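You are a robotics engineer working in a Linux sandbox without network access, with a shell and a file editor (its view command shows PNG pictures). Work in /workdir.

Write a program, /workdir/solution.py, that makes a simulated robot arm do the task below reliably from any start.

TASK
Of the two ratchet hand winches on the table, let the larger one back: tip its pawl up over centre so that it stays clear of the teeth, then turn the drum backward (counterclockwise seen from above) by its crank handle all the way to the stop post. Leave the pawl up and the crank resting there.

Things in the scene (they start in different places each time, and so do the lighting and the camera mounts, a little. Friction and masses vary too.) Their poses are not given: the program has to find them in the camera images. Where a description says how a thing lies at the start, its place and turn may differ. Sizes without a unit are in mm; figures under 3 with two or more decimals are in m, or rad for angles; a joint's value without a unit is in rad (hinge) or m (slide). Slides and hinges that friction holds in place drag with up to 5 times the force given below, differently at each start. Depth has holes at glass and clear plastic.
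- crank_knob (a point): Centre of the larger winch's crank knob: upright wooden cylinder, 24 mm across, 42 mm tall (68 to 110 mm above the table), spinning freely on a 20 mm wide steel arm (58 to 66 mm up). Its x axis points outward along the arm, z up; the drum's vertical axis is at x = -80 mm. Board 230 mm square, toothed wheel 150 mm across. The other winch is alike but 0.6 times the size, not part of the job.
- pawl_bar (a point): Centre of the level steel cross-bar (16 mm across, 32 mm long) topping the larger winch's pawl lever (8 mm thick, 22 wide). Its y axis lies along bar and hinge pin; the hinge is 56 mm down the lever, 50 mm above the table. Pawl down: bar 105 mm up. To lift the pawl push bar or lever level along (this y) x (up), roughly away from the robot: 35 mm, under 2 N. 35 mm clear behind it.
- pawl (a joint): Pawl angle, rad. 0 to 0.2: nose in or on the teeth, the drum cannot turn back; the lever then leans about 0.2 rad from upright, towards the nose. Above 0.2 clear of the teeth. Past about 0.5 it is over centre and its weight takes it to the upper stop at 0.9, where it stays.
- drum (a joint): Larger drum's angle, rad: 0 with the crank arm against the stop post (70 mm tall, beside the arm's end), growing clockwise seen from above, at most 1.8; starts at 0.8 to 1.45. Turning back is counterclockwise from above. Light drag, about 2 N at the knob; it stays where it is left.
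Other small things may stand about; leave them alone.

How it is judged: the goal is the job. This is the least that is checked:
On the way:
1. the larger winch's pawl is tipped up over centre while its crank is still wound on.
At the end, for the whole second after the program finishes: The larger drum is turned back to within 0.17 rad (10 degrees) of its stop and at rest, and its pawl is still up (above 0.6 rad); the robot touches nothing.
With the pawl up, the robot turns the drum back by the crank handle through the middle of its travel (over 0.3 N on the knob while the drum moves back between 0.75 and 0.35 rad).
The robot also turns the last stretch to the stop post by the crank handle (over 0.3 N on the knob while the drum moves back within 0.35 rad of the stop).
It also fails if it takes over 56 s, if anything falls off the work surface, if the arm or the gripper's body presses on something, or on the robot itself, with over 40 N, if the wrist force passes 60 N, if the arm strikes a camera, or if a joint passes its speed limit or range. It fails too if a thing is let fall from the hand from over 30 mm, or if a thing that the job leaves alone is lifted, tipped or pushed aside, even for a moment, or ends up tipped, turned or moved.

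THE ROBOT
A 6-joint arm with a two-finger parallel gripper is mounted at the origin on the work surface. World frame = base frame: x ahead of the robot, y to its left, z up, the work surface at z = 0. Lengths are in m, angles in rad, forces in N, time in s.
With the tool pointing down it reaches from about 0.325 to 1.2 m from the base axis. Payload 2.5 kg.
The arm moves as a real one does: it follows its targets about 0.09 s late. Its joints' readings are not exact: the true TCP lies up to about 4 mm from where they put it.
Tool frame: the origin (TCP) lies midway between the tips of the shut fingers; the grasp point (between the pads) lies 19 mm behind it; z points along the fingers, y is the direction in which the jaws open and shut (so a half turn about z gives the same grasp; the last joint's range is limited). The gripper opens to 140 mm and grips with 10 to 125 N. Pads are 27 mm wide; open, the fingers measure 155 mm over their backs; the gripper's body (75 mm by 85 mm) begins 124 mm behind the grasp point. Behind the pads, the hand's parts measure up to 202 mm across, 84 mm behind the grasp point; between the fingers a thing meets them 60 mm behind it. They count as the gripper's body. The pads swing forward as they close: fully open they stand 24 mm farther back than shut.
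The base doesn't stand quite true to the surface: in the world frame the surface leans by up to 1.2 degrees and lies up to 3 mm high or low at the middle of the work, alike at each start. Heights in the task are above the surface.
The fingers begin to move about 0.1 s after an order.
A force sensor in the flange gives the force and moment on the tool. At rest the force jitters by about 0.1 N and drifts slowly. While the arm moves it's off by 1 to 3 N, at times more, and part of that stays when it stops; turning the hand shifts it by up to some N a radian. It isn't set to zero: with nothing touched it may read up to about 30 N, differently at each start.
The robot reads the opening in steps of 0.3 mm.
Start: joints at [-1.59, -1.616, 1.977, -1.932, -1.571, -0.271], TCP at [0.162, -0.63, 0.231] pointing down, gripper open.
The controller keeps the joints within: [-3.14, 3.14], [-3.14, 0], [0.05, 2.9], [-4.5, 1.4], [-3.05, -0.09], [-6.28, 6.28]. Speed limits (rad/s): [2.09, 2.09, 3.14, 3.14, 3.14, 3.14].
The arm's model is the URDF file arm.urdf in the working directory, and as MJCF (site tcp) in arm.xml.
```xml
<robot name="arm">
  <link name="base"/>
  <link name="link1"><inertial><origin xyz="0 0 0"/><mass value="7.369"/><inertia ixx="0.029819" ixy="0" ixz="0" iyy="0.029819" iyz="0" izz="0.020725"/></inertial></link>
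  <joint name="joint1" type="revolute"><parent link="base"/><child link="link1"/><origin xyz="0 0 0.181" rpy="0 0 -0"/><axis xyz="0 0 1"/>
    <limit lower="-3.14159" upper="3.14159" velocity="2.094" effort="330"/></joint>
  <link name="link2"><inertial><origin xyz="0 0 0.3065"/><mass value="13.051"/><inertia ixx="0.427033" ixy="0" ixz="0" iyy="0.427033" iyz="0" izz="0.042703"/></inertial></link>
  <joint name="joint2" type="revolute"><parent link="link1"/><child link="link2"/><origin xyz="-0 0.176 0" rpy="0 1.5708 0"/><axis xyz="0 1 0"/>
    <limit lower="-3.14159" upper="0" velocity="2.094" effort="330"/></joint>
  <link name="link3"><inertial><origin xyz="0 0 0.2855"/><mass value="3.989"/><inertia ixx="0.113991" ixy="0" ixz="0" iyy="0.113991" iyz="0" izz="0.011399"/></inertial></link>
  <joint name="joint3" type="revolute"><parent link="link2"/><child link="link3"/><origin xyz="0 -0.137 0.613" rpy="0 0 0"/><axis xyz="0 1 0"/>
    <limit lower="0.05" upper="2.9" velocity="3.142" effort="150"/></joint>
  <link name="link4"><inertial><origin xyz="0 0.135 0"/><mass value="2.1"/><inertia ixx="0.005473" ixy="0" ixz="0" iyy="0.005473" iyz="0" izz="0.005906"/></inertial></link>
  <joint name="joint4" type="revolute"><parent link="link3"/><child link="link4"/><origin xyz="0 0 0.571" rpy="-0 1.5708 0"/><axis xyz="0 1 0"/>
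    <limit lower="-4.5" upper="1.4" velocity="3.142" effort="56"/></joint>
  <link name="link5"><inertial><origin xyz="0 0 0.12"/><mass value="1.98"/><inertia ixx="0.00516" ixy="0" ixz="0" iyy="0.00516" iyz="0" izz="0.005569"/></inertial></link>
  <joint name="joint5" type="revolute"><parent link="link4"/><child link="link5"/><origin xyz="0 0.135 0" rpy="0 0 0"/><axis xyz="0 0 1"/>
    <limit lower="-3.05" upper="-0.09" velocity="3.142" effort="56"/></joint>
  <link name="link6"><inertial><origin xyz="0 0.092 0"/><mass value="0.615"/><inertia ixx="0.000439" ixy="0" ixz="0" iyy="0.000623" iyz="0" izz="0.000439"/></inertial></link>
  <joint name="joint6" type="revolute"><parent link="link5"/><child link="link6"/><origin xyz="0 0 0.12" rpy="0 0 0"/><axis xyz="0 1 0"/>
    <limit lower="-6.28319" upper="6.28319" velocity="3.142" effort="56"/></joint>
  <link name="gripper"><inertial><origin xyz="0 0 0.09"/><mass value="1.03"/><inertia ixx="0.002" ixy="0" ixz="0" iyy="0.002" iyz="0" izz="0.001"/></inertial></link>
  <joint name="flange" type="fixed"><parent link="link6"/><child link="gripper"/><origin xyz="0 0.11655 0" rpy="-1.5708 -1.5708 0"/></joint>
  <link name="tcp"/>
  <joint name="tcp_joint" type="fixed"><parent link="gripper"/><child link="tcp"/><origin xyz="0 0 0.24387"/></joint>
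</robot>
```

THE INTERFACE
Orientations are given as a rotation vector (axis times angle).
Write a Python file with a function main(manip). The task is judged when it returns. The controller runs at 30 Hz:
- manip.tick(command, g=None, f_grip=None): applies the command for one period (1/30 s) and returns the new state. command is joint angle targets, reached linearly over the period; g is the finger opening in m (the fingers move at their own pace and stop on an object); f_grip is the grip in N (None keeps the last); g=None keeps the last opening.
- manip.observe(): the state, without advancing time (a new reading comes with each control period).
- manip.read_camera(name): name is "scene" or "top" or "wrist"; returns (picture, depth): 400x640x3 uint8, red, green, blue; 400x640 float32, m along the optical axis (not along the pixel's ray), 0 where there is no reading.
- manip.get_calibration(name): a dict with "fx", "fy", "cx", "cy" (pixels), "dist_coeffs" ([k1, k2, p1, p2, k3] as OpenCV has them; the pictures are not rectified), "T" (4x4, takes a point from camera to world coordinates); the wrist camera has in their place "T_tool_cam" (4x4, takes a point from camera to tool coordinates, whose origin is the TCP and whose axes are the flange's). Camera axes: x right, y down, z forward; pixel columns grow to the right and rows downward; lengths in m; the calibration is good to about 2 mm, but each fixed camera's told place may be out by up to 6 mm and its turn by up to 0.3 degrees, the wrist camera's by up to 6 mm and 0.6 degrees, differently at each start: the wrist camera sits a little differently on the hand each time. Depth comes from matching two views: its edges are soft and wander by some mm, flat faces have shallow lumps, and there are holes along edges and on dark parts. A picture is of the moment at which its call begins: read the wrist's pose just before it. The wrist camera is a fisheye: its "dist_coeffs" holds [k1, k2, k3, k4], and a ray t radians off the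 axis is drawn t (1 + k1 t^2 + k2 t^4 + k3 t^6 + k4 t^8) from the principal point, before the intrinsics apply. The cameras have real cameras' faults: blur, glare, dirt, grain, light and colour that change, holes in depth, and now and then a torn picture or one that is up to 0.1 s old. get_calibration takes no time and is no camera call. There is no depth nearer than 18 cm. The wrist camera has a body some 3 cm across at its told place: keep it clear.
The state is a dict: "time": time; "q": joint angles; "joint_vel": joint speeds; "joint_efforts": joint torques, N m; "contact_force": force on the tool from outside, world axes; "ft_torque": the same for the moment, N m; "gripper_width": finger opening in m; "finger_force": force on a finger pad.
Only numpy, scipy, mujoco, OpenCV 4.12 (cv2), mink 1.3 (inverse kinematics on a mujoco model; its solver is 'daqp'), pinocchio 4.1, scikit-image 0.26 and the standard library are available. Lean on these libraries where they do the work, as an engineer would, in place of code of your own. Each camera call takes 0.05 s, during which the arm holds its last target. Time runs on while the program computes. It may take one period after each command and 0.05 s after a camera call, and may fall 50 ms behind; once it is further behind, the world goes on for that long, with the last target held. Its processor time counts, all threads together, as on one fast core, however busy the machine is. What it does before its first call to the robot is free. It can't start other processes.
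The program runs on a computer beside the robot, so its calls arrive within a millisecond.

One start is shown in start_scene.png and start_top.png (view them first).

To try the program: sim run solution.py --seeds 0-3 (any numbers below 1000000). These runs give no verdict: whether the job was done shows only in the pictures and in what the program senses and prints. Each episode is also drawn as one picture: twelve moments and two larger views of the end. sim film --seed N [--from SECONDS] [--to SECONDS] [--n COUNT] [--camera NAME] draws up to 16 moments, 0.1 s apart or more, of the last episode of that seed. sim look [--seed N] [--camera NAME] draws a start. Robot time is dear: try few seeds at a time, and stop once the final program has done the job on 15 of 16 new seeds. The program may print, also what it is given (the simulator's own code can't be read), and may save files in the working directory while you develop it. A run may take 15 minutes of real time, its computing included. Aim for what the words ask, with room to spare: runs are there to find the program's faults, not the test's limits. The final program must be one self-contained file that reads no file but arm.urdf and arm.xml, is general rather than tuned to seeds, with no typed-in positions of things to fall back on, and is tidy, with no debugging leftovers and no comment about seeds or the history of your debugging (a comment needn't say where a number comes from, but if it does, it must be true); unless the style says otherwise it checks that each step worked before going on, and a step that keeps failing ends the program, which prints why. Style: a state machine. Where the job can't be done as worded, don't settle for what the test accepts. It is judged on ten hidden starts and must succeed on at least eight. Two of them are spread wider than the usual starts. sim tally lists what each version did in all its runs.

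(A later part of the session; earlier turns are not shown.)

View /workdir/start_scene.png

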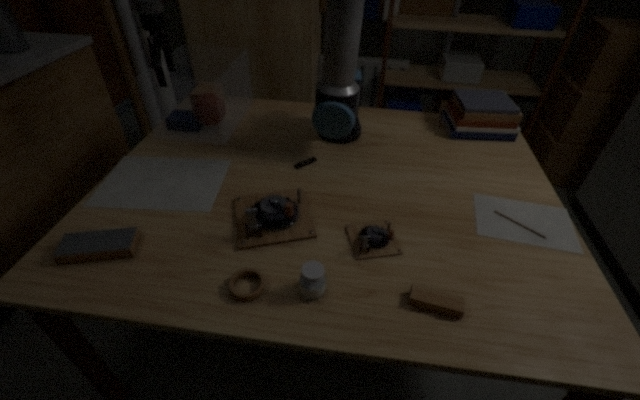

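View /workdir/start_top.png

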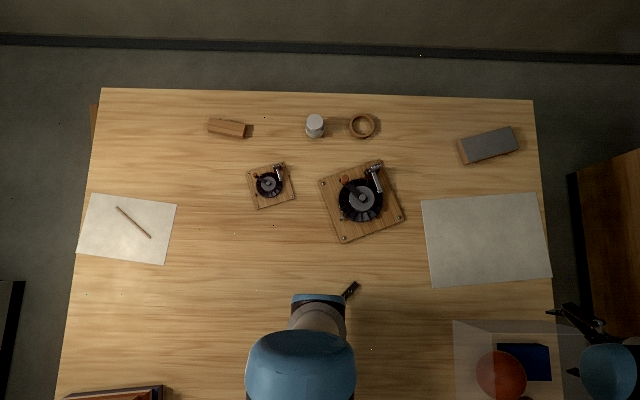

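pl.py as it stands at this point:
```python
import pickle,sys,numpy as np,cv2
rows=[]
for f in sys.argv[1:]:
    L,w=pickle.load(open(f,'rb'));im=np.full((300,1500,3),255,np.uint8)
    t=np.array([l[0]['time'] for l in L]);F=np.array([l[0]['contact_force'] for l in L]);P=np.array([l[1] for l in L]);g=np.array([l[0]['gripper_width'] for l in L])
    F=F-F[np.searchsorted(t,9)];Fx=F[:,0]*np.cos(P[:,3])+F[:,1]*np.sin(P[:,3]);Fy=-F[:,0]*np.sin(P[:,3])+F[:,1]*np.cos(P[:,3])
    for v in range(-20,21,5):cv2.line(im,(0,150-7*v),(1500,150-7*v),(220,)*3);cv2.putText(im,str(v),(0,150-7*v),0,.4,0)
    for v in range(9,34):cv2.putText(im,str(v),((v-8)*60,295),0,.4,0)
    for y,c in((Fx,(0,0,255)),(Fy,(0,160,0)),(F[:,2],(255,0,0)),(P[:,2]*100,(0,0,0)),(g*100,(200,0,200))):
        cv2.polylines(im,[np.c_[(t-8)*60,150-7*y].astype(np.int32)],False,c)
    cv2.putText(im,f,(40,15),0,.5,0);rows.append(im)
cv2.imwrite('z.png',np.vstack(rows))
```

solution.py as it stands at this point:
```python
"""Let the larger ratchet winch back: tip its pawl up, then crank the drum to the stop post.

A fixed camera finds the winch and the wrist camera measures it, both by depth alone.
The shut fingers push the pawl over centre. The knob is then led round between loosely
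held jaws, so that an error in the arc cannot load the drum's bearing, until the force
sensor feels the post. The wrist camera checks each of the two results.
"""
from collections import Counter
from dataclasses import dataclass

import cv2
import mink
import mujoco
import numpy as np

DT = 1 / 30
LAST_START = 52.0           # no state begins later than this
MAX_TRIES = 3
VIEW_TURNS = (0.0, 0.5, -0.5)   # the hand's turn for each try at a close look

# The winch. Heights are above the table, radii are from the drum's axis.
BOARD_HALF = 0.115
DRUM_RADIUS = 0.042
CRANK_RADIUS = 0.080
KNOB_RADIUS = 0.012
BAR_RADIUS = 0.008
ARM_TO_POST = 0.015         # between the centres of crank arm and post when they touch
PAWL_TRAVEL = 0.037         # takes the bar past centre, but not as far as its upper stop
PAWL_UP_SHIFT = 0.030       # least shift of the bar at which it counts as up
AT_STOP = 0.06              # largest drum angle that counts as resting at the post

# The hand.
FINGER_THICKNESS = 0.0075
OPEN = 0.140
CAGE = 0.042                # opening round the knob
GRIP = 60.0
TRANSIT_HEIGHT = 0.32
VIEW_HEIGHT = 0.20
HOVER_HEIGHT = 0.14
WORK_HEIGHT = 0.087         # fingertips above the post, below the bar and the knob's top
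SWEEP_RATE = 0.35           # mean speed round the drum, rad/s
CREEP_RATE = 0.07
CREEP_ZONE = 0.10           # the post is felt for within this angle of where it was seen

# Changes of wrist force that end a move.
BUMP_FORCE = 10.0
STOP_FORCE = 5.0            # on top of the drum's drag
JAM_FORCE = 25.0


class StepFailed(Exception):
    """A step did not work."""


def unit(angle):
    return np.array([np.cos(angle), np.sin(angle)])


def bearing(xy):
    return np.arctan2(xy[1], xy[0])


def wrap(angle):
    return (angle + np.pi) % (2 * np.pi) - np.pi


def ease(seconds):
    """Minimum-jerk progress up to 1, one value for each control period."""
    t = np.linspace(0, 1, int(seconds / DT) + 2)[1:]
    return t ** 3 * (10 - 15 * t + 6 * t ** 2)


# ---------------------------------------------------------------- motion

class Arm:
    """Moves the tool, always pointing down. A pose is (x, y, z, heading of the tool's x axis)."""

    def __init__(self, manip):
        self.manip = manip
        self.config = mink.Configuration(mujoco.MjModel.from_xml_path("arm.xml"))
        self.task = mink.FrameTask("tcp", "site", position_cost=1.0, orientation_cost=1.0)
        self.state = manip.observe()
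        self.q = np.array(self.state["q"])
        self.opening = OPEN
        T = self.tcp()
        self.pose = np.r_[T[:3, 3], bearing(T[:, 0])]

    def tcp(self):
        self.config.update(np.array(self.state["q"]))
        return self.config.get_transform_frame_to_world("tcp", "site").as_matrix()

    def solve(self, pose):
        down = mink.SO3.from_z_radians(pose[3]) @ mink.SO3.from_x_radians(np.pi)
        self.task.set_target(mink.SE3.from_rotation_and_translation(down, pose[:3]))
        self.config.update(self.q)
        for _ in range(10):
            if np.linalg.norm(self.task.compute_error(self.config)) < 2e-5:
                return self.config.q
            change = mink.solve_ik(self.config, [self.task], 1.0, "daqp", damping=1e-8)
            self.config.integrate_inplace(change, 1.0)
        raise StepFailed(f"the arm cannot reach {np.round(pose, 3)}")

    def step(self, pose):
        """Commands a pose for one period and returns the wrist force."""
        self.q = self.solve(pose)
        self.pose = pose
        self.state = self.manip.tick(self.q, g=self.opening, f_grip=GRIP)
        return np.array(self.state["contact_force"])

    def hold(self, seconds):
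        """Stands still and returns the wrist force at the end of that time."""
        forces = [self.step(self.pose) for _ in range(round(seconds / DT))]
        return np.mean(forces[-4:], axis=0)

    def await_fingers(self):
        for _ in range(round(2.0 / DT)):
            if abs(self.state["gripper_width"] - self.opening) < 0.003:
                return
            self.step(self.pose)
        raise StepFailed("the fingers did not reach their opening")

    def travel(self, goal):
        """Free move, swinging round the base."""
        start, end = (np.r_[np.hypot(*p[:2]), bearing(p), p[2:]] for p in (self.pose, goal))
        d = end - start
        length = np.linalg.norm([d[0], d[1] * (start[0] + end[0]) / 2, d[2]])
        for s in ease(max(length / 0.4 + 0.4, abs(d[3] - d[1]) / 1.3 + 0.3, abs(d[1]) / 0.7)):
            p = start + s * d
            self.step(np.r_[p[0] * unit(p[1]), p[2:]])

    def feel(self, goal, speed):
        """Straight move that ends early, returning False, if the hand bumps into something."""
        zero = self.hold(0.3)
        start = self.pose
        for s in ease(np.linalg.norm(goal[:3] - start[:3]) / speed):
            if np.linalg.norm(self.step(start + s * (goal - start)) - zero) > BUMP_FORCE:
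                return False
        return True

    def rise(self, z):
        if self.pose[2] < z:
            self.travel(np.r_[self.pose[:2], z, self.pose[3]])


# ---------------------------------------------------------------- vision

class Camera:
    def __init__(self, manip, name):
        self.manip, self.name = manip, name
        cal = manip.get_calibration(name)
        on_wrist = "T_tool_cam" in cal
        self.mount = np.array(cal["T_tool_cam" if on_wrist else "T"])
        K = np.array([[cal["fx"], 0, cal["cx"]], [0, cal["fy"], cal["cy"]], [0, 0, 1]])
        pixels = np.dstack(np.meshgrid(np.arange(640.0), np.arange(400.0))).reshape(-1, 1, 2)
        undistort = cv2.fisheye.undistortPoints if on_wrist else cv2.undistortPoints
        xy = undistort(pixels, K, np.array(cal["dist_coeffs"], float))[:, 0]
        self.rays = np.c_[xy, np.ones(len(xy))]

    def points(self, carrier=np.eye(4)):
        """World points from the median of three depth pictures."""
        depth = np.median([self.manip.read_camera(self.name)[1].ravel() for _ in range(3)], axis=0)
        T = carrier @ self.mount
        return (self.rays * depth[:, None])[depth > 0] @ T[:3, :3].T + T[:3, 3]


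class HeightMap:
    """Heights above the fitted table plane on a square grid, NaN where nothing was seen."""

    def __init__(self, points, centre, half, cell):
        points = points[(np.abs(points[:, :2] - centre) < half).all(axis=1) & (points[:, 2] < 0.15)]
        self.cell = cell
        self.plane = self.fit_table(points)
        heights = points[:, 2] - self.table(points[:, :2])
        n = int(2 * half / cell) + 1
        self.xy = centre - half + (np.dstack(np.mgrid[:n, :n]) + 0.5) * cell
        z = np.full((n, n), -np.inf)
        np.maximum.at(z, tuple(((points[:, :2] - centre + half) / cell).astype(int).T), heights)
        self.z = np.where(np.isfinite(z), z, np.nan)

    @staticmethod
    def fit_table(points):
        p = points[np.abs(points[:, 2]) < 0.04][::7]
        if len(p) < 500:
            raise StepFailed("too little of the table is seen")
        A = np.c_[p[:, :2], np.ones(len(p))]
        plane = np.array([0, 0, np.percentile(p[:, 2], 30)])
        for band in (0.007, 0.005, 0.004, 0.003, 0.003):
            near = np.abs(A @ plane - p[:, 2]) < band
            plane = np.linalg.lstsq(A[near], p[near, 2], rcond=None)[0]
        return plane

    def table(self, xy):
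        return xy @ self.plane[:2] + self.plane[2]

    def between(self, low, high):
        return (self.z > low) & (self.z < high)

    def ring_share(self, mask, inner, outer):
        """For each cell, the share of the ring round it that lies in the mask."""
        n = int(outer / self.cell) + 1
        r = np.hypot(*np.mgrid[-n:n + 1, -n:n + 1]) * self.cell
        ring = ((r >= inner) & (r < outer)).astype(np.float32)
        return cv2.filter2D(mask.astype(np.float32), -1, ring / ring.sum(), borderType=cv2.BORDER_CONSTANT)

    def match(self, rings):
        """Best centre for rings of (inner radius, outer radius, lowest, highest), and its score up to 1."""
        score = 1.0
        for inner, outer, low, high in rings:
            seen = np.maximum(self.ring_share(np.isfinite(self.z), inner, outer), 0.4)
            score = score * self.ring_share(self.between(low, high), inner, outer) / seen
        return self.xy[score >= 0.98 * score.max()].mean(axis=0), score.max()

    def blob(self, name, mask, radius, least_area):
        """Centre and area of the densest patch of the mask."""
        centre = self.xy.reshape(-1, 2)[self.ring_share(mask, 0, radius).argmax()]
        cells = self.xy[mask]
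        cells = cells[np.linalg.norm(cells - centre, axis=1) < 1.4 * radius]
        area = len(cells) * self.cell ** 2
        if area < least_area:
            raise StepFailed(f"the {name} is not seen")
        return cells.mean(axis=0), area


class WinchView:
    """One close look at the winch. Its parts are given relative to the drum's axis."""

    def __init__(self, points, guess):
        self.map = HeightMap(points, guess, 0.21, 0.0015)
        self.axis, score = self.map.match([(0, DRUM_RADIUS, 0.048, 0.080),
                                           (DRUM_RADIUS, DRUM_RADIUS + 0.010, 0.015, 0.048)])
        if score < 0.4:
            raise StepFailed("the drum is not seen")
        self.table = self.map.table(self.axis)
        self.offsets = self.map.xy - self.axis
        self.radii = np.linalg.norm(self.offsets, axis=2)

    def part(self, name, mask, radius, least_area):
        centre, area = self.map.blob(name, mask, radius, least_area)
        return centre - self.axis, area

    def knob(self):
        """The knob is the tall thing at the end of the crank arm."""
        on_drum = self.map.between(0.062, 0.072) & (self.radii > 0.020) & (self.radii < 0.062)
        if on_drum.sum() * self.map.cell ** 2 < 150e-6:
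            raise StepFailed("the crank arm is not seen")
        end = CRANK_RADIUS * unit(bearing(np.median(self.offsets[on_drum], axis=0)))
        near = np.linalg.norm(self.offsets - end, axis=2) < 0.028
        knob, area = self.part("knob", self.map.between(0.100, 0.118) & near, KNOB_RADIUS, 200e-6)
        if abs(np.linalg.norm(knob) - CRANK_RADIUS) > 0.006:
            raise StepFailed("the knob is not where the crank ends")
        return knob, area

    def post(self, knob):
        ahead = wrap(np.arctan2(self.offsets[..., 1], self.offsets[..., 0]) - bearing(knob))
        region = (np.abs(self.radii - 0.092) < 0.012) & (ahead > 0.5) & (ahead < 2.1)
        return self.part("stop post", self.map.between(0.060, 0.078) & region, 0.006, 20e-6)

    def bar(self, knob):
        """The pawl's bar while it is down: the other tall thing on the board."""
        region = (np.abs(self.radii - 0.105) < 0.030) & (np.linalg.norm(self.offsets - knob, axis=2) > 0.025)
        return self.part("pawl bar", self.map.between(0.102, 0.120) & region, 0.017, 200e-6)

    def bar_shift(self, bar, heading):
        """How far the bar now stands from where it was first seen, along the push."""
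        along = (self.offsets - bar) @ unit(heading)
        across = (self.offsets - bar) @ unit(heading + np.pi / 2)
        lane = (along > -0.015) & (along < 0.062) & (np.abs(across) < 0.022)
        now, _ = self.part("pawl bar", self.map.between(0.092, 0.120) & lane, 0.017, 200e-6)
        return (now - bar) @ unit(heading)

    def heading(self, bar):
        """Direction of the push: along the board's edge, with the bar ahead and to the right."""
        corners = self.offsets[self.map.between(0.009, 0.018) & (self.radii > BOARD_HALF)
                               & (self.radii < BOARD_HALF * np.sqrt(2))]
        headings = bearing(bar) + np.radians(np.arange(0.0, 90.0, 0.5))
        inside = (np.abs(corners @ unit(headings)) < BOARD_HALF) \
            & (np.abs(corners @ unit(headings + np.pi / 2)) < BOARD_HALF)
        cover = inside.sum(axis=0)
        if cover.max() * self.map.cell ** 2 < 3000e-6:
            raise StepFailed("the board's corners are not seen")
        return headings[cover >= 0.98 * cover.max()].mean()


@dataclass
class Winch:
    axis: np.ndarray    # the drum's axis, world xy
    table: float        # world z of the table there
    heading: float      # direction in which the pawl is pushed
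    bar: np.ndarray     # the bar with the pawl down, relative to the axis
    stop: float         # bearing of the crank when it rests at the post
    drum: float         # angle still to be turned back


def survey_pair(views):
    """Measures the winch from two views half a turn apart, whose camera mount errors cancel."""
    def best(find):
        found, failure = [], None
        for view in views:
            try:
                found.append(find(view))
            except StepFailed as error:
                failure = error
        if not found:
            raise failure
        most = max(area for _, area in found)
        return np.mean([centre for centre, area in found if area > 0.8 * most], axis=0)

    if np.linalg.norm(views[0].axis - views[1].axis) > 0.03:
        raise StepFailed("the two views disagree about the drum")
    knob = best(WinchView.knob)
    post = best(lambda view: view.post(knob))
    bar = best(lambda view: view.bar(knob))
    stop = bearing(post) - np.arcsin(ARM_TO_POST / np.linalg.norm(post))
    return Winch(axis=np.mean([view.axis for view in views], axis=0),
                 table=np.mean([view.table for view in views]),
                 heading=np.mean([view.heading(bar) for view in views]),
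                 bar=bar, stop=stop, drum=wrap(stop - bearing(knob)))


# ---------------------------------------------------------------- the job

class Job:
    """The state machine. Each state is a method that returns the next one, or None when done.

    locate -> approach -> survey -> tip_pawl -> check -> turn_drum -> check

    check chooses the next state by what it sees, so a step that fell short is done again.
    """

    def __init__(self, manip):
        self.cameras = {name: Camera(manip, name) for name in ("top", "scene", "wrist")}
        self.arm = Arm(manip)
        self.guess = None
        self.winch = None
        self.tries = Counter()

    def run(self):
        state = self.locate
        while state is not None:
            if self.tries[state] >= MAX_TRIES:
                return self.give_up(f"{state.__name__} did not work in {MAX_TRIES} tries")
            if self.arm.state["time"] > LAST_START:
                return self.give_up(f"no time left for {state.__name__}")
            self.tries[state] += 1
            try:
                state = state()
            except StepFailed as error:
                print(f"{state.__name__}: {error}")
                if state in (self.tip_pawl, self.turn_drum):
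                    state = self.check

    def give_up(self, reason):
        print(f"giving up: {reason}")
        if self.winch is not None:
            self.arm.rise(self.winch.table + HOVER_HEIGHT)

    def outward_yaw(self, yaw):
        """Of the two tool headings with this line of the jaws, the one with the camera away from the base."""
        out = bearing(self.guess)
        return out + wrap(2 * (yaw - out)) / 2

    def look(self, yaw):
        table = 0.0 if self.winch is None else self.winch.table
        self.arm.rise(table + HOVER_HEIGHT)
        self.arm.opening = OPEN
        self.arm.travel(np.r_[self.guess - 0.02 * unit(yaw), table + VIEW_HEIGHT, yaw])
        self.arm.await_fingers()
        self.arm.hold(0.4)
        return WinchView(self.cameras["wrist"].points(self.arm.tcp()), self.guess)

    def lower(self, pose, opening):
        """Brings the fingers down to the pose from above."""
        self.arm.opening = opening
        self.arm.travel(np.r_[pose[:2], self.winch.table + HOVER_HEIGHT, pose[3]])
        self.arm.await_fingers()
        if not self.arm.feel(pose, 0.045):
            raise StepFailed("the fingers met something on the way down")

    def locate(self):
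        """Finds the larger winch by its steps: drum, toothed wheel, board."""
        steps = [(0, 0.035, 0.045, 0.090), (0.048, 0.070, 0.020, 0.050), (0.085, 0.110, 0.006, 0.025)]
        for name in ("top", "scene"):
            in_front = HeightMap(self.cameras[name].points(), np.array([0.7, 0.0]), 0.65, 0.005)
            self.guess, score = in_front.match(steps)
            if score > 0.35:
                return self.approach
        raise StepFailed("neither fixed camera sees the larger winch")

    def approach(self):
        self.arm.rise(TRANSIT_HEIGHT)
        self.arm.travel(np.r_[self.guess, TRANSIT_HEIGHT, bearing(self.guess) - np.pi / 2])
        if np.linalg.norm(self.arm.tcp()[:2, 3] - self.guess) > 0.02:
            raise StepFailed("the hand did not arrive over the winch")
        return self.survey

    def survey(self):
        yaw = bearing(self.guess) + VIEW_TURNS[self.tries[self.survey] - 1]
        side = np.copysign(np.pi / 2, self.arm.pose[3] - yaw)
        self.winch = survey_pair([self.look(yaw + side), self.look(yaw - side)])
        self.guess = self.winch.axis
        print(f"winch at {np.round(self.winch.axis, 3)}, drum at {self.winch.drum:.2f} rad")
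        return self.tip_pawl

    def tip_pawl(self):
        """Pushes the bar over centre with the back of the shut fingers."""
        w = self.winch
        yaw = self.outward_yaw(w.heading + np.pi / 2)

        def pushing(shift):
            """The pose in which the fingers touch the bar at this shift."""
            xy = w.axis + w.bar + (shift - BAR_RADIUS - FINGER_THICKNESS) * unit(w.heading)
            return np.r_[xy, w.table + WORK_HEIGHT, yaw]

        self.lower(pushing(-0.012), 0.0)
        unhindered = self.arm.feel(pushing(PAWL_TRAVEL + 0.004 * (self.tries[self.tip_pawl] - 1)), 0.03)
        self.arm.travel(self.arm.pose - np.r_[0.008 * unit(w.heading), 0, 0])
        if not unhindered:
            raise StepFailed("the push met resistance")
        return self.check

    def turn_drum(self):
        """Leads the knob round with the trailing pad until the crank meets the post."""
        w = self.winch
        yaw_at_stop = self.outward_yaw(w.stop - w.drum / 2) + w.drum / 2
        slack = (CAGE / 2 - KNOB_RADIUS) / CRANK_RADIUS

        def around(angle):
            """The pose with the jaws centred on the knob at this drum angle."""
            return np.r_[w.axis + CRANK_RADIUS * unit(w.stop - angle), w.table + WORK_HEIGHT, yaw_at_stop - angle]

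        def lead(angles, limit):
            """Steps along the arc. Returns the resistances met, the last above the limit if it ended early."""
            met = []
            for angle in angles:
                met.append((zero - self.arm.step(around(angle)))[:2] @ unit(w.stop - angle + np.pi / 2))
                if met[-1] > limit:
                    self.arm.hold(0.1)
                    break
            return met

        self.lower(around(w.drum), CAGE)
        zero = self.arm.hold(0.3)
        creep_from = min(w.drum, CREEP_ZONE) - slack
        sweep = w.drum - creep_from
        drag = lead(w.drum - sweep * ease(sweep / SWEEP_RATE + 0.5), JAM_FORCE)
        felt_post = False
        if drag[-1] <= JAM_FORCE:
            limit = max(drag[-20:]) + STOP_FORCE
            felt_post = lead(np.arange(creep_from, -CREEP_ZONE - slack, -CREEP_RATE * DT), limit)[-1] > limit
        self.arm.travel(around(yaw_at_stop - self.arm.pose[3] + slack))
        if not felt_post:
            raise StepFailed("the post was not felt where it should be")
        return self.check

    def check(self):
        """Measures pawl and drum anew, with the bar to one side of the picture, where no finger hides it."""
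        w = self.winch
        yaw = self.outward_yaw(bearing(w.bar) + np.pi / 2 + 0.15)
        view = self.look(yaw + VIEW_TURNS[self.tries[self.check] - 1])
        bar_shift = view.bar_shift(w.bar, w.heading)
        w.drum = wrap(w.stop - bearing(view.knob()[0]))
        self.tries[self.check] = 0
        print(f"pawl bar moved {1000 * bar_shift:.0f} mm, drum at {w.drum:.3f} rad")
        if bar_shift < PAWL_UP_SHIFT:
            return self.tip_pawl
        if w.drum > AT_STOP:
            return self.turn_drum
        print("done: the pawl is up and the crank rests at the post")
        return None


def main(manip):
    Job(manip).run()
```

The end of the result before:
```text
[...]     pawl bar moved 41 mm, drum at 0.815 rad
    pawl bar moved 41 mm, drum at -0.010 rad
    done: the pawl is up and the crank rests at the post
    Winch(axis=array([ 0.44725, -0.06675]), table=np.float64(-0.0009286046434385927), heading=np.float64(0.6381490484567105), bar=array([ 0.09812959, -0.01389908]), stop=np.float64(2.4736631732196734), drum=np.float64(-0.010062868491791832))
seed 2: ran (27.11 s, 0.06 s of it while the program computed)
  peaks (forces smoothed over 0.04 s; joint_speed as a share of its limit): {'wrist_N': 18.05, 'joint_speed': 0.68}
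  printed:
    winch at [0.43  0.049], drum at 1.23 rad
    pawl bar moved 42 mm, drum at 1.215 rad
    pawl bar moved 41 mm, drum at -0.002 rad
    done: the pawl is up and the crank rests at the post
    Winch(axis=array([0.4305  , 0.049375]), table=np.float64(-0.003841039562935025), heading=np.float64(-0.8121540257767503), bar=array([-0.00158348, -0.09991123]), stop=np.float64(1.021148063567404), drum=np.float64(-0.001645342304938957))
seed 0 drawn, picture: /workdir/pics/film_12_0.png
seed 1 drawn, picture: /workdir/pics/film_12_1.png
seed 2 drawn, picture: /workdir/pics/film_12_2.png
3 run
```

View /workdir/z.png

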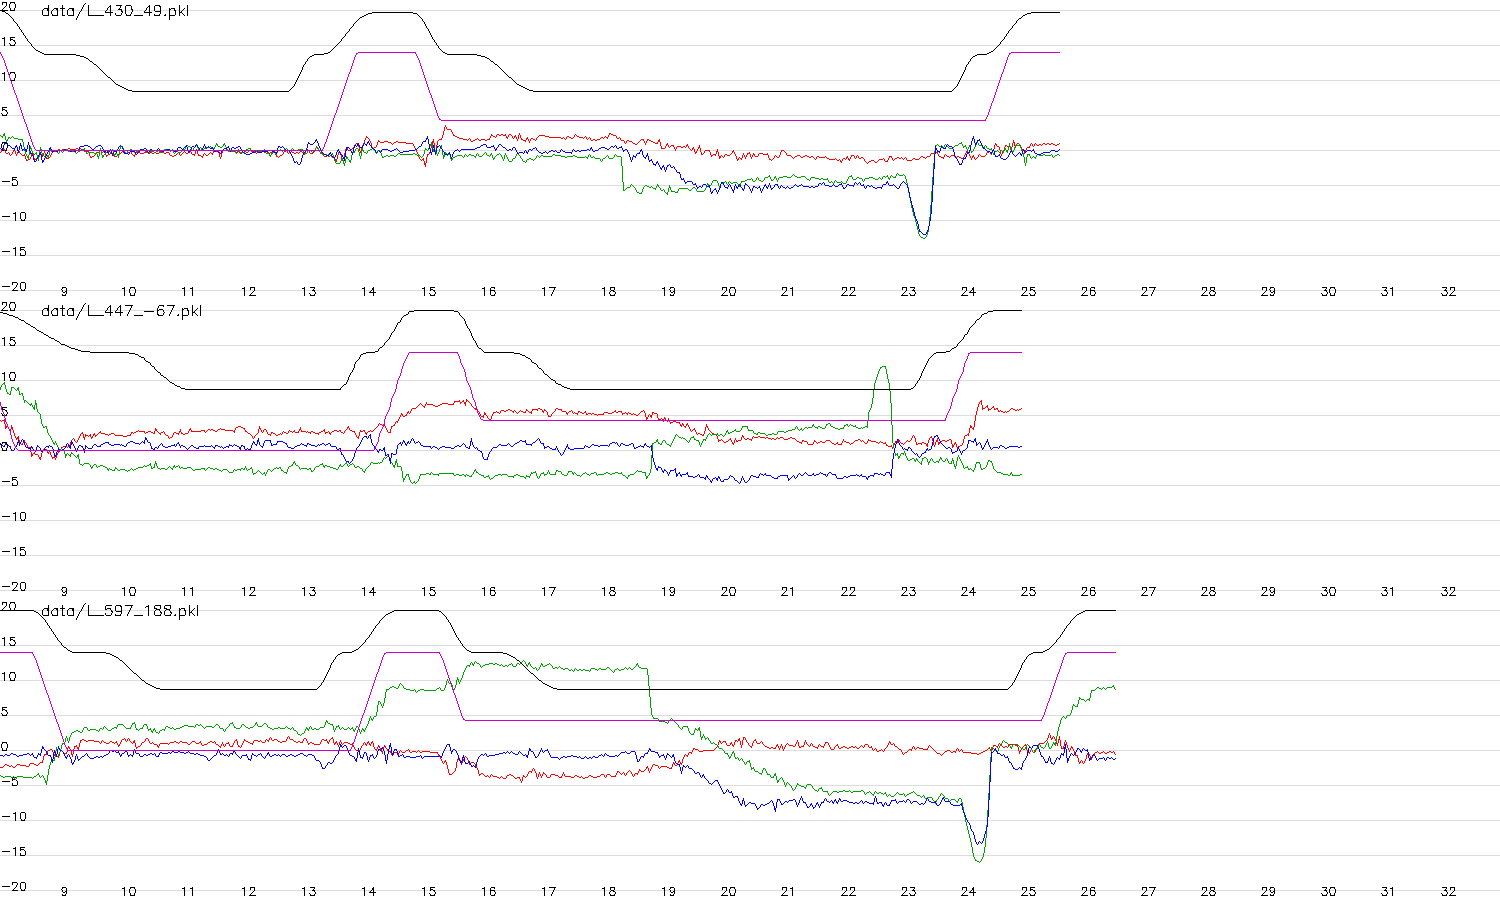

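```bash
cd /workdir; sed -i 's/F=F-F\[np.searchsorted(t,9)\];//; s/^    for v in range(-20/    k=np.searchsorted(t,9);Fx-=Fx[k];Fy-=Fy[k];F=F-F[k]\n&/' pl.py; python pl.py data/L_*; sim film --seed 0 --from 10.5 --to 14.5 --n 12 --camera wrist
```

View /workdir/z.png

View /workdir/pics/film_12_0.png

```text
picture: /workdir/pics/part_0_0.png
```

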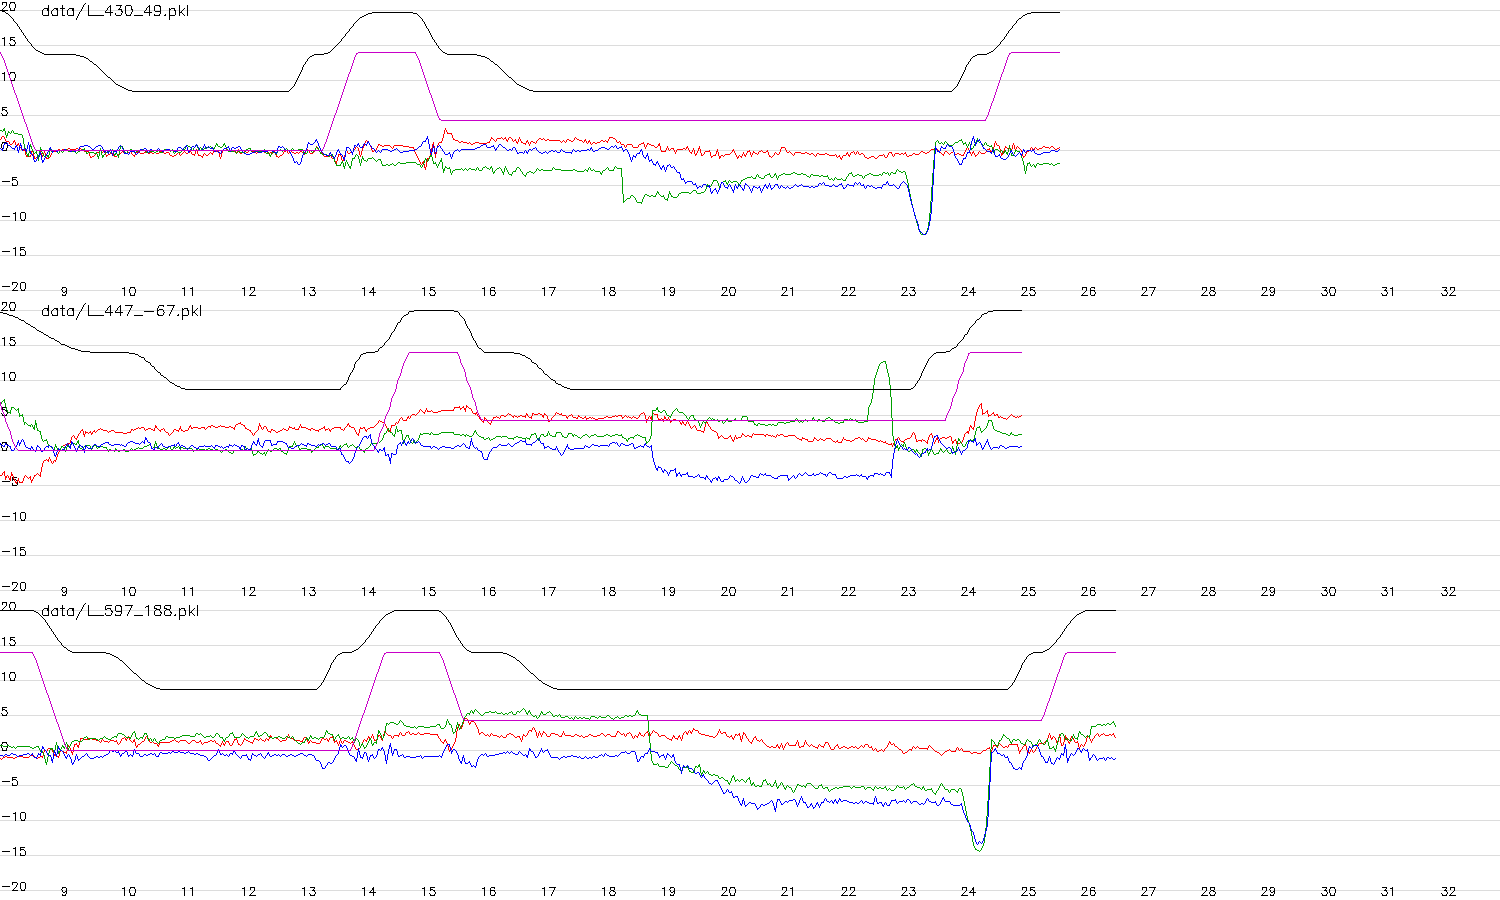

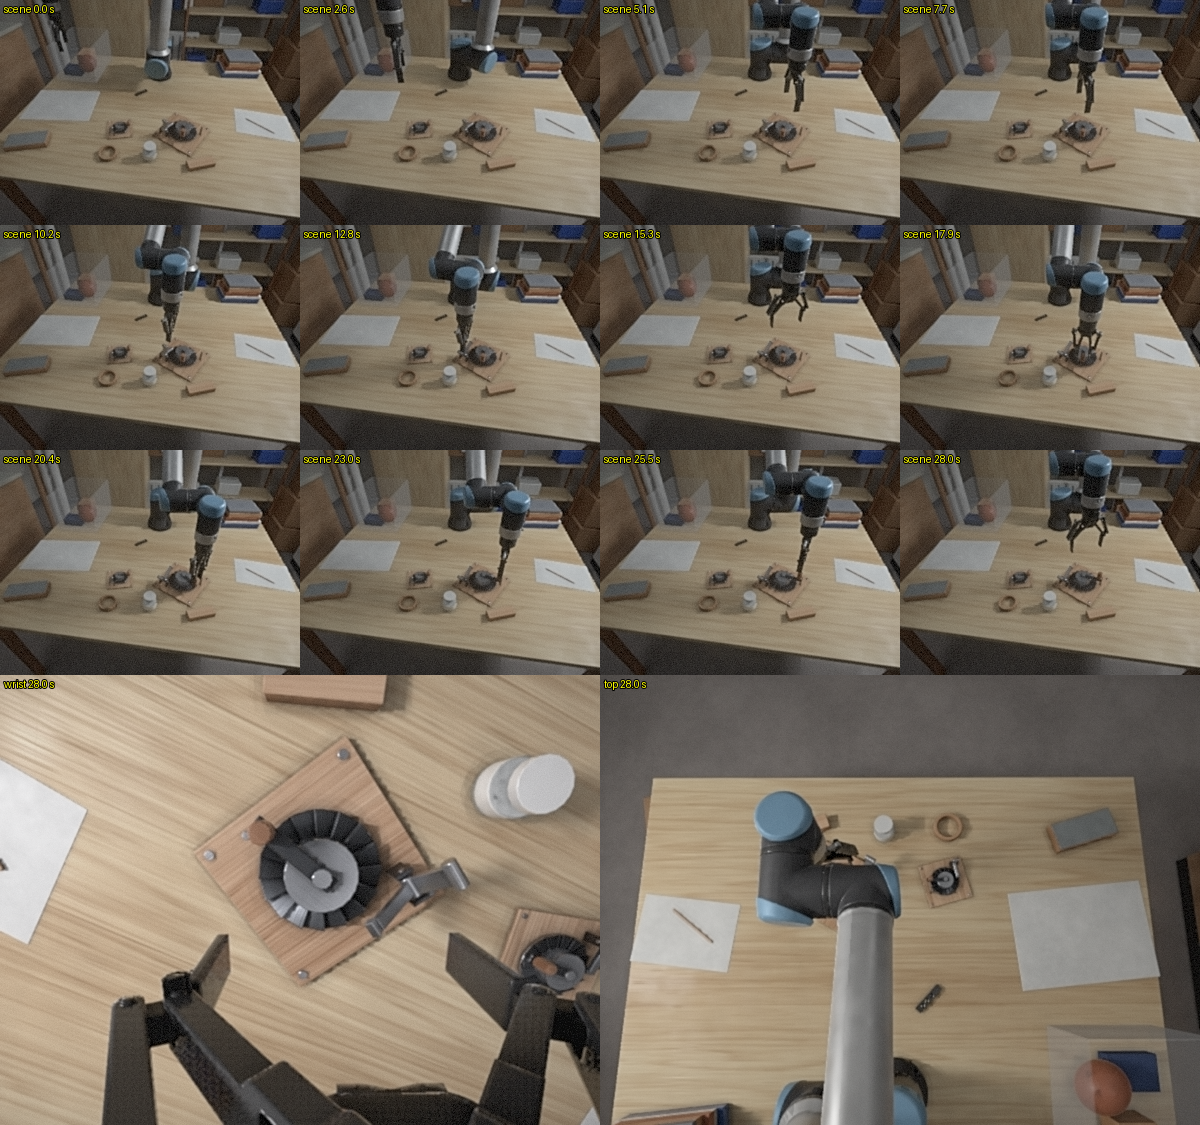

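View /workdir/pics/part_0_0.png

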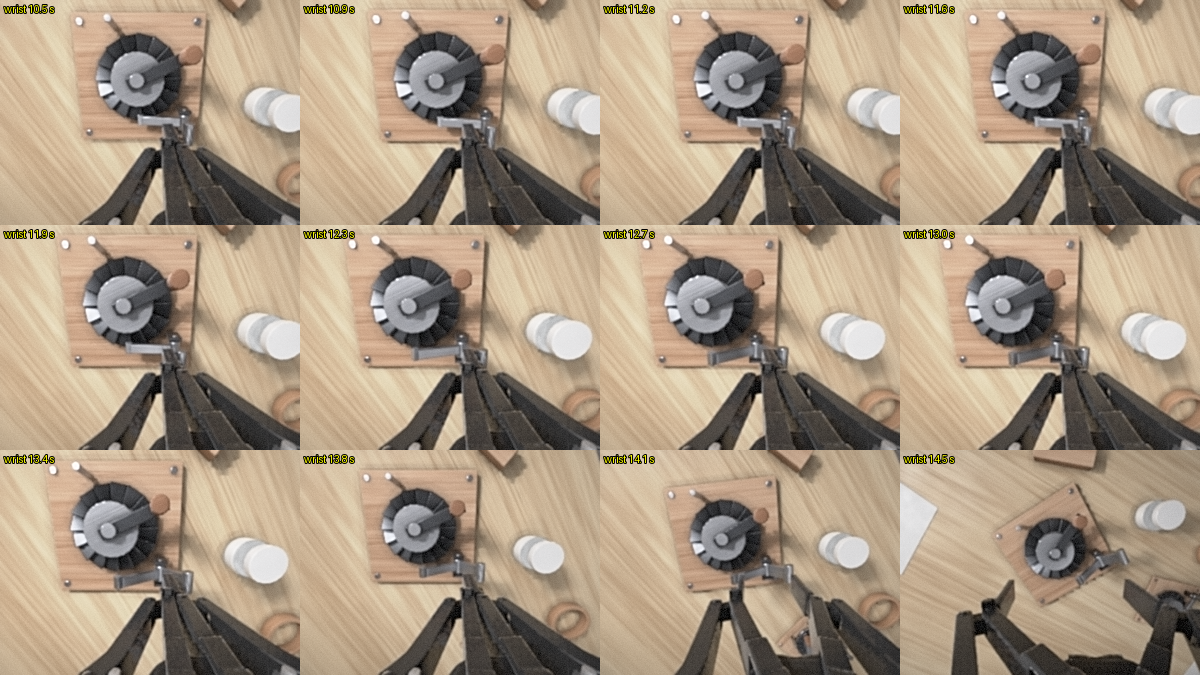

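```bash
cd /workdir; python - <<'E'
s=open('solution.py').read()
def R(a,b):
    global s
    assert s.count(a)==1,a
    s=s.replace(a,b)
R('''        """Commands a pose for one period and returns the wrist force."""''','''        """Commands a pose for one period.

        Returns the wrist force in the hand's heading, since the sensor's offset turns with the hand.
        """''')
R('''        return np.array(self.state["contact_force"])
''','''        force = np.array(self.state["contact_force"])
        return np.array([force[:2] @ unit(pose[3]), force[:2] @ unit(pose[3] + np.pi / 2), force[2]])
''')
R('''                met.append((zero - self.arm.step(around(angle)))[:2] @ unit(w.stop - angle + np.pi / 2))
''','''                met.append((zero - self.arm.step(around(angle)))[:2] @ forward)
''')
R('''        slack = (CAGE''','''        forward = unit(w.stop + np.pi / 2 - yaw_at_stop)    # the way the knob goes, seen from the hand
        slack = (CAGE''')
R("PAWL_TRAVEL = 0.037","PAWL_TRAVEL = 0.035")
R("PAWL_UP_SHIFT = 0.030","PAWL_UP_SHIFT = 0.032")
R("bearing(w.bar) + np.pi / 2 + 0.15","bearing(w.bar + PAWL_TRAVEL * unit(w.heading)) + np.pi / 2")
open('solution.py','w').write(s)
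E
cat > kin.py <<'E'
import solution as S,numpy as np,pickle,io,contextlib
d=pickle.load(open('data/f0.pkl','rb'))
class M:
    def __init__(s): s.Q=[d['s']['q']];s.g=.14
    def observe(s): return d['s']
    def get_calibration(s,n): return d[n+'_cal']
    def tick(s,q,g=None,f_grip=None): s.Q.append(q);return dict(d['s'],q=q,gripper_width=g,time=len(s.Q)/30)
S.Camera=lambda *a:type('C',(),{'points':lambda *a:0})();S.WinchView=lambda *a:0
for xy in[(.36,0),(.35,-.3),(.35,.35),(.8,.35),(.8,-.35)]:
  for h in(-1.4,0,1.4):
    m=M();j=S.Job(m);j.guess=np.array(xy);j.approach()
    w=S.Winch(np.array(xy),0,h,.1*S.unit(h-.78),h+1.83,1.6);S.survey_pair=lambda v:w
    j.tries.update([j.survey,j.tip_pawl])
    with contextlib.redirect_stdout(io.StringIO()):
        j.survey();j.tip_pawl();y=j.outward_yaw(h+1);j.look(y)
        try:j.turn_drum()
        except S.StepFailed as e: err=e
        j.look(y)
    Q=np.array(m.Q);print(xy,h,len(Q)//30,(abs(np.diff(Q,axis=0)).max(0)*30/[2.09,2.09,3.14,3.14,3.14,3.14]).round(2),Q.min(0).round(1),Q.max(0).round(1),err)
E
python kin.py
```

```text
(0.36, 0) -1.4 27 [0.45 0.26 0.16 0.19 0.   0.69] [-1.6 -2.3  1.9 -2.2 -1.6 -2.1] [-0.3 -1.6  2.6 -1.5 -1.6  1.1] the post was not felt where it should be
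(0.36, 0) 0 29 [0.45 0.26 0.16 0.18 0.   0.7 ] [-1.6 -2.2  1.9 -2.2 -1.6 -2.4] [-0.3 -1.6  2.6 -1.5 -1.6  1.1] the post was not felt where it should be
(0.36, 0) 1.4 27 [0.45 0.38 0.16 0.24 0.   0.69] [-1.6 -2.4  1.9 -2.2 -1.6 -2.1] [-0.2 -1.6  2.7 -1.5 -1.6  1.2] the post was not felt where it should be
(0.35, -0.3) -1.4 25 [0.29 0.26 0.15 0.19 0.   0.69] [-1.6 -2.   1.9 -2.2 -1.6 -2. ] [-0.9 -1.6  2.4 -1.7 -1.6  1.2] the post was not felt where it should be
(0.35, -0.3) 0 27 [0.29 0.31 0.15 0.19 0.   0.69] [-1.6 -2.1  1.9 -2.2 -1.6 -2. ] [-0.9 -1.6  2.5 -1.7 -1.6  2. ] the post was not felt where it should be
(0.35, -0.3) 1.4 26 [0.32 0.21 0.15 0.19 0.   0.69] [-1.6 -2.   1.9 -2.2 -1.6 -2. ] [-0.8 -1.6  2.6 -1.7 -1.6  1.2] the post was not felt where it should be
(0.35, 0.35) -1.4 29 [0.52 0.19 0.15 0.19 0.   0.69] [-1.6 -2.1  1.9 -2.2 -1.6 -2. ] [ 0.5 -1.6  2.5 -1.7 -1.6  1.4] the post was not felt where it should be
(0.35, 0.35) 0 27 [0.52 0.24 0.15 0.19 0.   0.69] [-1.6 -1.9  1.9 -2.2 -1.6 -2. ] [ 0.6 -1.6  2.4 -1.7 -1.6  1.3] the post was not felt where it should be
(0.35, 0.35) 1.4 29 [0.52 0.29 0.15 0.19 0.   0.69] [-1.6 -2.   1.9 -2.2 -1.6 -2. ] [ 0.6 -1.6  2.5 -1.7 -1.6  2.1] the post was not felt where it should be
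(0.8, 0.35) -1.4 29 [0.43 0.16 0.15 0.16 0.   0.69] [-1.6 -1.7  1.4 -2.2 -1.6 -1.8] [ 0.2 -1.   2.  -1.7 -1.6  1.4] the post was not felt where it should be
(0.8, 0.35) 0 27 [0.43 0.18 0.12 0.16 0.   0.69] [-1.6 -1.7  1.4 -2.1 -1.6 -1.8] [ 0.3 -1.   2.  -1.7 -1.6  1.4] the post was not felt where it should be
(0.8, 0.35) 1.4 29 [0.43 0.26 0.16 0.16 0.   0.69] [-1.6 -1.7  1.4 -2.2 -1.6 -1.8] [ 0.3 -1.   2.  -1.7 -1.6  1.8] the post was not felt where it should be
(0.8, -0.35) -1.4 26 [0.39 0.17 0.12 0.16 0.   0.69] [-1.6 -1.7  1.4 -2.1 -1.6 -1.8] [-0.5 -1.   2.  -1.7 -1.6  1.4] the post was not felt where it should be
(0.8, -0.35) 0 29 [0.39 0.15 0.12 0.16 0.   0.69] [-1.6 -1.7  1.4 -2.2 -1.6 -2.6] [-0.5 -1.   2.  -1.7 -1.6  1.4] the post was not felt where it should be
(0.8, -0.35) 1.4 27 [0.39 0.18 0.12 0.16 0.   0.69] [-1.6 -1.7  1.4 -2.2 -1.6 -1.8] [-0.5 -1.1  2.  -1.7 -1.6  1.4] the post was not felt where it should be
```

```bash
cd /workdir; sim run solution.py --seeds 100-105
```

```text
seed 100: ran (26.34 s, 0.23 s of it while the program computed)
  peaks (forces smoothed over 0.04 s; joint_speed as a share of its limit): {'wrist_N': 22.24, 'joint_speed': 0.68}
  printed:
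    winch at [0.555 0.081], drum at 0.92 rad
    pawl bar moved 40 mm, drum at 0.903 rad
    pawl bar moved 41 mm, drum at -0.004 rad
    done: the pawl is up and the crank rests at the post
seed 101: ran (27.24 s, 0.12 s of it while the program computed)
  peaks (forces smoothed over 0.04 s; joint_speed as a share of its limit): {'wrist_N': 16.29, 'joint_speed': 0.68}
  printed:
    winch at [ 0.541 -0.035], drum at 0.94 rad
    pawl bar moved 39 mm, drum at 0.943 rad
    pawl bar moved 39 mm, drum at -0.018 rad
    done: the pawl is up and the crank rests at the post
seed 102: ran (25.97 s, 0.05 s of it while the program computed)
  peaks (forces smoothed over 0.04 s; joint_speed as a share of its limit): {'wrist_N': 16.81, 'joint_speed': 0.68}
  printed:
    winch at [0.519 0.166], drum at 0.96 rad
    tip_pawl: the push met resistance
    pawl bar moved 40 mm, drum at 0.948 rad
    pawl bar moved 39 mm, drum at -0.006 rad
    done: the pawl is up and the crank rests at the post
seed 103: ran (26.8 s, 0.05 s of it while the program computed)
  peaks (forces smoothed over 0.04 s; joint_speed as a share of its limit): {'wrist_N': 13.35, 'joint_speed': 0.68}
  printed:
    winch at [ 0.47  -0.318], drum at 1.08 rad
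    pawl bar moved 44 mm, drum at 1.088 rad
    pawl bar moved 44 mm, drum at -0.012 rad
    done: the pawl is up and the crank rests at the post
seed 104: ran (27.53 s, 0.05 s of it while the program computed)
  peaks (forces smoothed over 0.04 s; joint_speed as a share of its limit): {'wrist_N': 19.83, 'joint_speed': 0.68}
  printed:
    winch at [0.522 0.152], drum at 1.34 rad
    pawl bar moved 41 mm, drum at 1.324 rad
    pawl bar moved 40 mm, drum at -0.000 rad
    done: the pawl is up and the crank rests at the post
seed 105: ran (26.5 s, 0.12 s of it while the program computed)
  peaks (forces smoothed over 0.04 s; joint_speed as a share of its limit): {'wrist_N': 18.71, 'joint_speed': 0.68}
  printed:
    winch at [0.532 0.233], drum at 0.98 rad
    pawl bar moved 41 mm, drum at 0.973 rad
    pawl bar moved 40 mm, drum at -0.010 rad
    done: the pawl is up and the crank rests at the post
seed 100 drawn, picture: /workdir/pics/film_18_100.png
seed 101 drawn, picture: /workdir/pics/film_18_101.png
seed 102 drawn, picture: /workdir/pics/film_18_102.png
seed 103 drawn, picture: /workdir/pics/film_18_103.png
seed 104 drawn, picture: /workdir/pics/film_18_104.png
seed 105 drawn, picture: /workdir/pics/film_18_105.png
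6 run
```

```bash
cd /workdir; sim film --seed 102 --from 10.8 --to 13.2 --n 12 --camera wrist; rm data/L_*; cat solution.py tail.py > dev.py; sim run dev.py --seeds 102 | head -5; python - <<'E'
import pickle,glob,numpy as np
L,w=pickle.load(open(glob.glob('data/L_*')[0],'rb'));u=np.array([np.cos(w['heading']),np.sin(w['heading'])])
z=None
for s,p,n in L:
    sh=(p[:2]-w['axis']-w['bar'])@u+.0155
    if s['time']<14 and p[2]<w['table']+.0875:
        F=s['contact_force'];z=F if z is None else z
        if sh>.02:print('%.2f %s shift %.1f F %.1f Fz %.1f'%(s['time'],n,sh*1e3,(F-z)[:2]@u,(F-z)[2]))
E
```

View /workdir/pics/part_102_0.png

```text
picture: /workdir/pics/part_1_102.png
seed 102: ran (25.99 s, 0.11 s of it while the program computed)
  peaks (forces smoothed over 0.04 s; joint_speed as a share of its limit): {'wrist_N': 16.81, 'joint_speed': 0.68}
  printed:
    winch at [0.519 0.166], drum at 0.96 rad
    tip_pawl: the push met resistance
11.82 feel shift 21.4 F -1.5 Fz -0.4
11.86 feel shift 23.1 F -1.0 Fz -0.2
11.89 feel shift 24.6 F -0.5 Fz -0.3
11.93 feel shift 26.1 F 0.2 Fz -0.3
11.96 feel shift 27.5 F 0.1 Fz -0.9
11.99 feel shift 28.7 F 0.0 Fz -0.2
12.03 feel shift 29.9 F -0.1 Fz -0.0
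12.06 feel shift 30.9 F -0.7 Fz -0.1
12.09 feel shift 31.8 F -0.7 Fz 0.3
12.12 feel shift 32.6 F 0.2 Fz 0.1
12.16 feel shift 33.2 F 0.2 Fz 0.2
12.19 feel shift 33.8 F 0.5 Fz 0.2
12.22 feel shift 34.2 F 0.3 Fz -0.1
12.26 feel shift 34.5 F -5.4 Fz 2.5
12.29 feel shift 34.7 F -8.9 Fz 7.2
12.32 travel shift 34.7 F -11.8 Fz 9.2
12.36 travel shift 34.5 F -13.3 Fz 11.0
12.39 travel shift 34.1 F -13.1 Fz 11.5
12.43 travel shift 33.4 F -11.5 Fz 10.2
12.46 travel shift 32.4 F -8.3 Fz 7.7
12.49 travel shift 31.3 F -3.0 Fz 3.9
12.53 travel shift 30.2 F 0.4 Fz -0.0
12.56 travel shift 29.1 F 0.1 Fz 0.2
12.59 travel shift 28.1 F -0.3 Fz 0.6
12.62 travel shift 27.4 F -0.4 Fz 0.2
12.66 travel shift 27.0 F -0.3 Fz 0.5
12.69 travel shift 26.8 F -0.5 Fz 0.4
12.72 travel shift 26.7 F -0.0 Fz 0.1
12.76 travel shift 26.7 F -0.2 Fz 0.1
```

```text
The path /workdir/pics/part_102_0.png does not exist. Please provide a valid path.
```

View /workdir/pics/part_1_102.png

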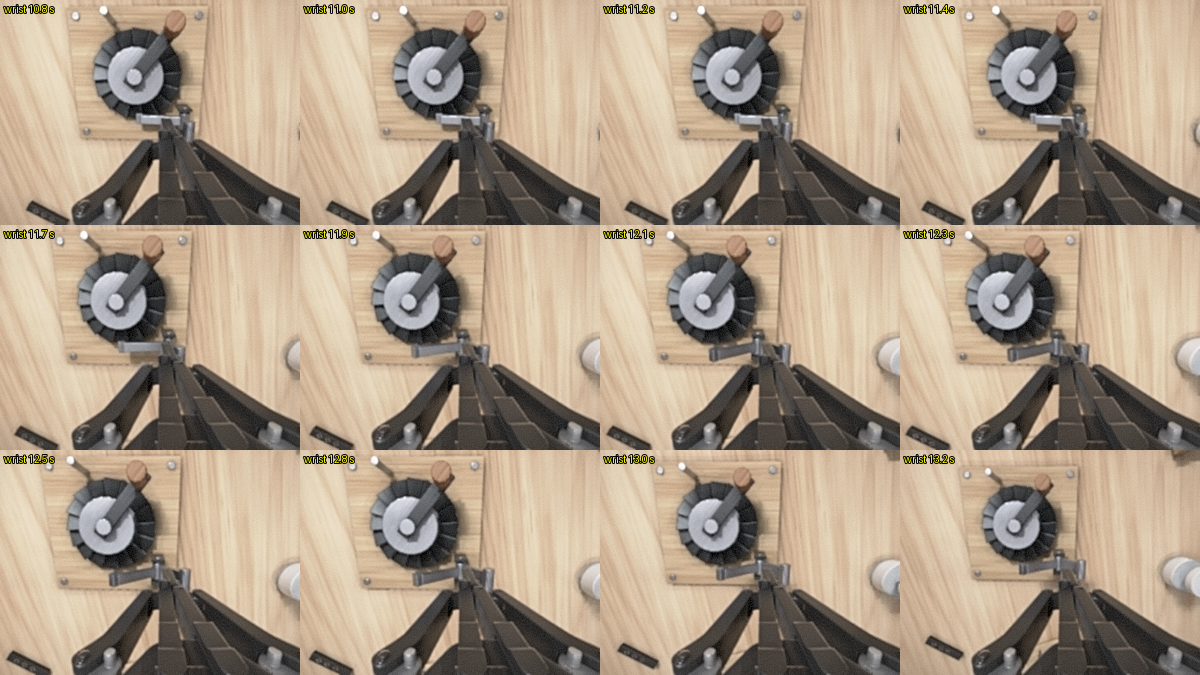

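```bash
cd /workdir; sed -i 's/^PAWL_TRAVEL = 0.035/PAWL_TRAVEL = 0.030/; s/^WORK_HEIGHT = 0.087/WORK_HEIGHT = 0.090/' solution.py; sim run solution.py --seeds 200-207 | grep -v drawn
```

```text
seed 200: ran (26.0 s, 0.12 s of it while the program computed)
  peaks (forces smoothed over 0.04 s; joint_speed as a share of its limit): {'wrist_N': 11.0, 'joint_speed': 0.68}
  printed:
    winch at [0.599 0.097], drum at 1.04 rad
    pawl bar moved 42 mm, drum at 1.037 rad
    pawl bar moved 42 mm, drum at 0.009 rad
    done: the pawl is up and the crank rests at the post
seed 201: ran (27.16 s, 0.14 s of it while the program computed)
  peaks (forces smoothed over 0.04 s; joint_speed as a share of its limit): {'wrist_N': 12.9, 'joint_speed': 0.68}
  printed:
    winch at [0.603 0.045], drum at 1.41 rad
    pawl bar moved 41 mm, drum at 1.399 rad
    pawl bar moved 40 mm, drum at -0.004 rad
    done: the pawl is up and the crank rests at the post
seed 202: ran (30.24 s, 0.06 s of it while the program computed)
  peaks (forces smoothed over 0.04 s; joint_speed as a share of its limit): {'wrist_N': 17.57, 'joint_speed': 0.68}
  printed:
    winch at [0.502 0.132], drum at 1.39 rad
    pawl bar moved 41 mm, drum at 1.369 rad
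    pawl bar moved 41 mm, drum at 0.000 rad
    done: the pawl is up and the crank rests at the post
seed 203: ran (27.44 s, 0.12 s of it while the program computed)
  peaks (forces smoothed over 0.04 s; joint_speed as a share of its limit): {'wrist_N': 17.29, 'joint_speed': 0.69}
  printed:
    winch at [0.622 0.123], drum at 1.38 rad
    pawl bar moved 40 mm, drum at 1.359 rad
    pawl bar moved 41 mm, drum at 0.007 rad
    done: the pawl is up and the crank rests at the post
seed 204: ran (27.3 s, 0.05 s of it while the program computed)
  peaks (forces smoothed over 0.04 s; joint_speed as a share of its limit): {'wrist_N': 20.62, 'joint_speed': 0.68}
  printed:
    winch at [0.546 0.244], drum at 1.30 rad
    pawl bar moved 41 mm, drum at 1.289 rad
    pawl bar moved 41 mm, drum at 0.010 rad
    done: the pawl is up and the crank rests at the post
seed 205: ran (34.23 s, 0.07 s of it while the program computed)
  peaks (forces smoothed over 0.04 s; joint_speed as a share of its limit): {'wrist_N': 14.59, 'joint_speed': 0.68}
  printed:
    winch at [0.474 0.097], drum at 1.43 rad
    pawl bar moved 1 mm, drum at 1.411 rad
    pawl bar moved 42 mm, drum at 1.415 rad
    pawl bar moved 41 mm, drum at 0.000 rad
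    done: the pawl is up and the crank rests at the post
seed 206: ran (26.89 s, 0.11 s of it while the program computed)
  peaks (forces smoothed over 0.04 s; joint_speed as a share of its limit): {'wrist_N': 19.69, 'joint_speed': 0.68}
  printed:
    winch at [0.581 0.081], drum at 1.36 rad
    pawl bar moved 41 mm, drum at 1.348 rad
    pawl bar moved 40 mm, drum at -0.011 rad
    done: the pawl is up and the crank rests at the post
seed 207: ran (27.72 s, 0.11 s of it while the program computed)
  peaks (forces smoothed over 0.04 s; joint_speed as a share of its limit): {'wrist_N': 22.13, 'joint_speed': 0.68}
  printed:
    winch at [0.417 0.189], drum at 1.44 rad
    pawl bar moved 41 mm, drum at 1.437 rad
    pawl bar moved 41 mm, drum at 0.003 rad
    done: the pawl is up and the crank rests at the post
8 run
```

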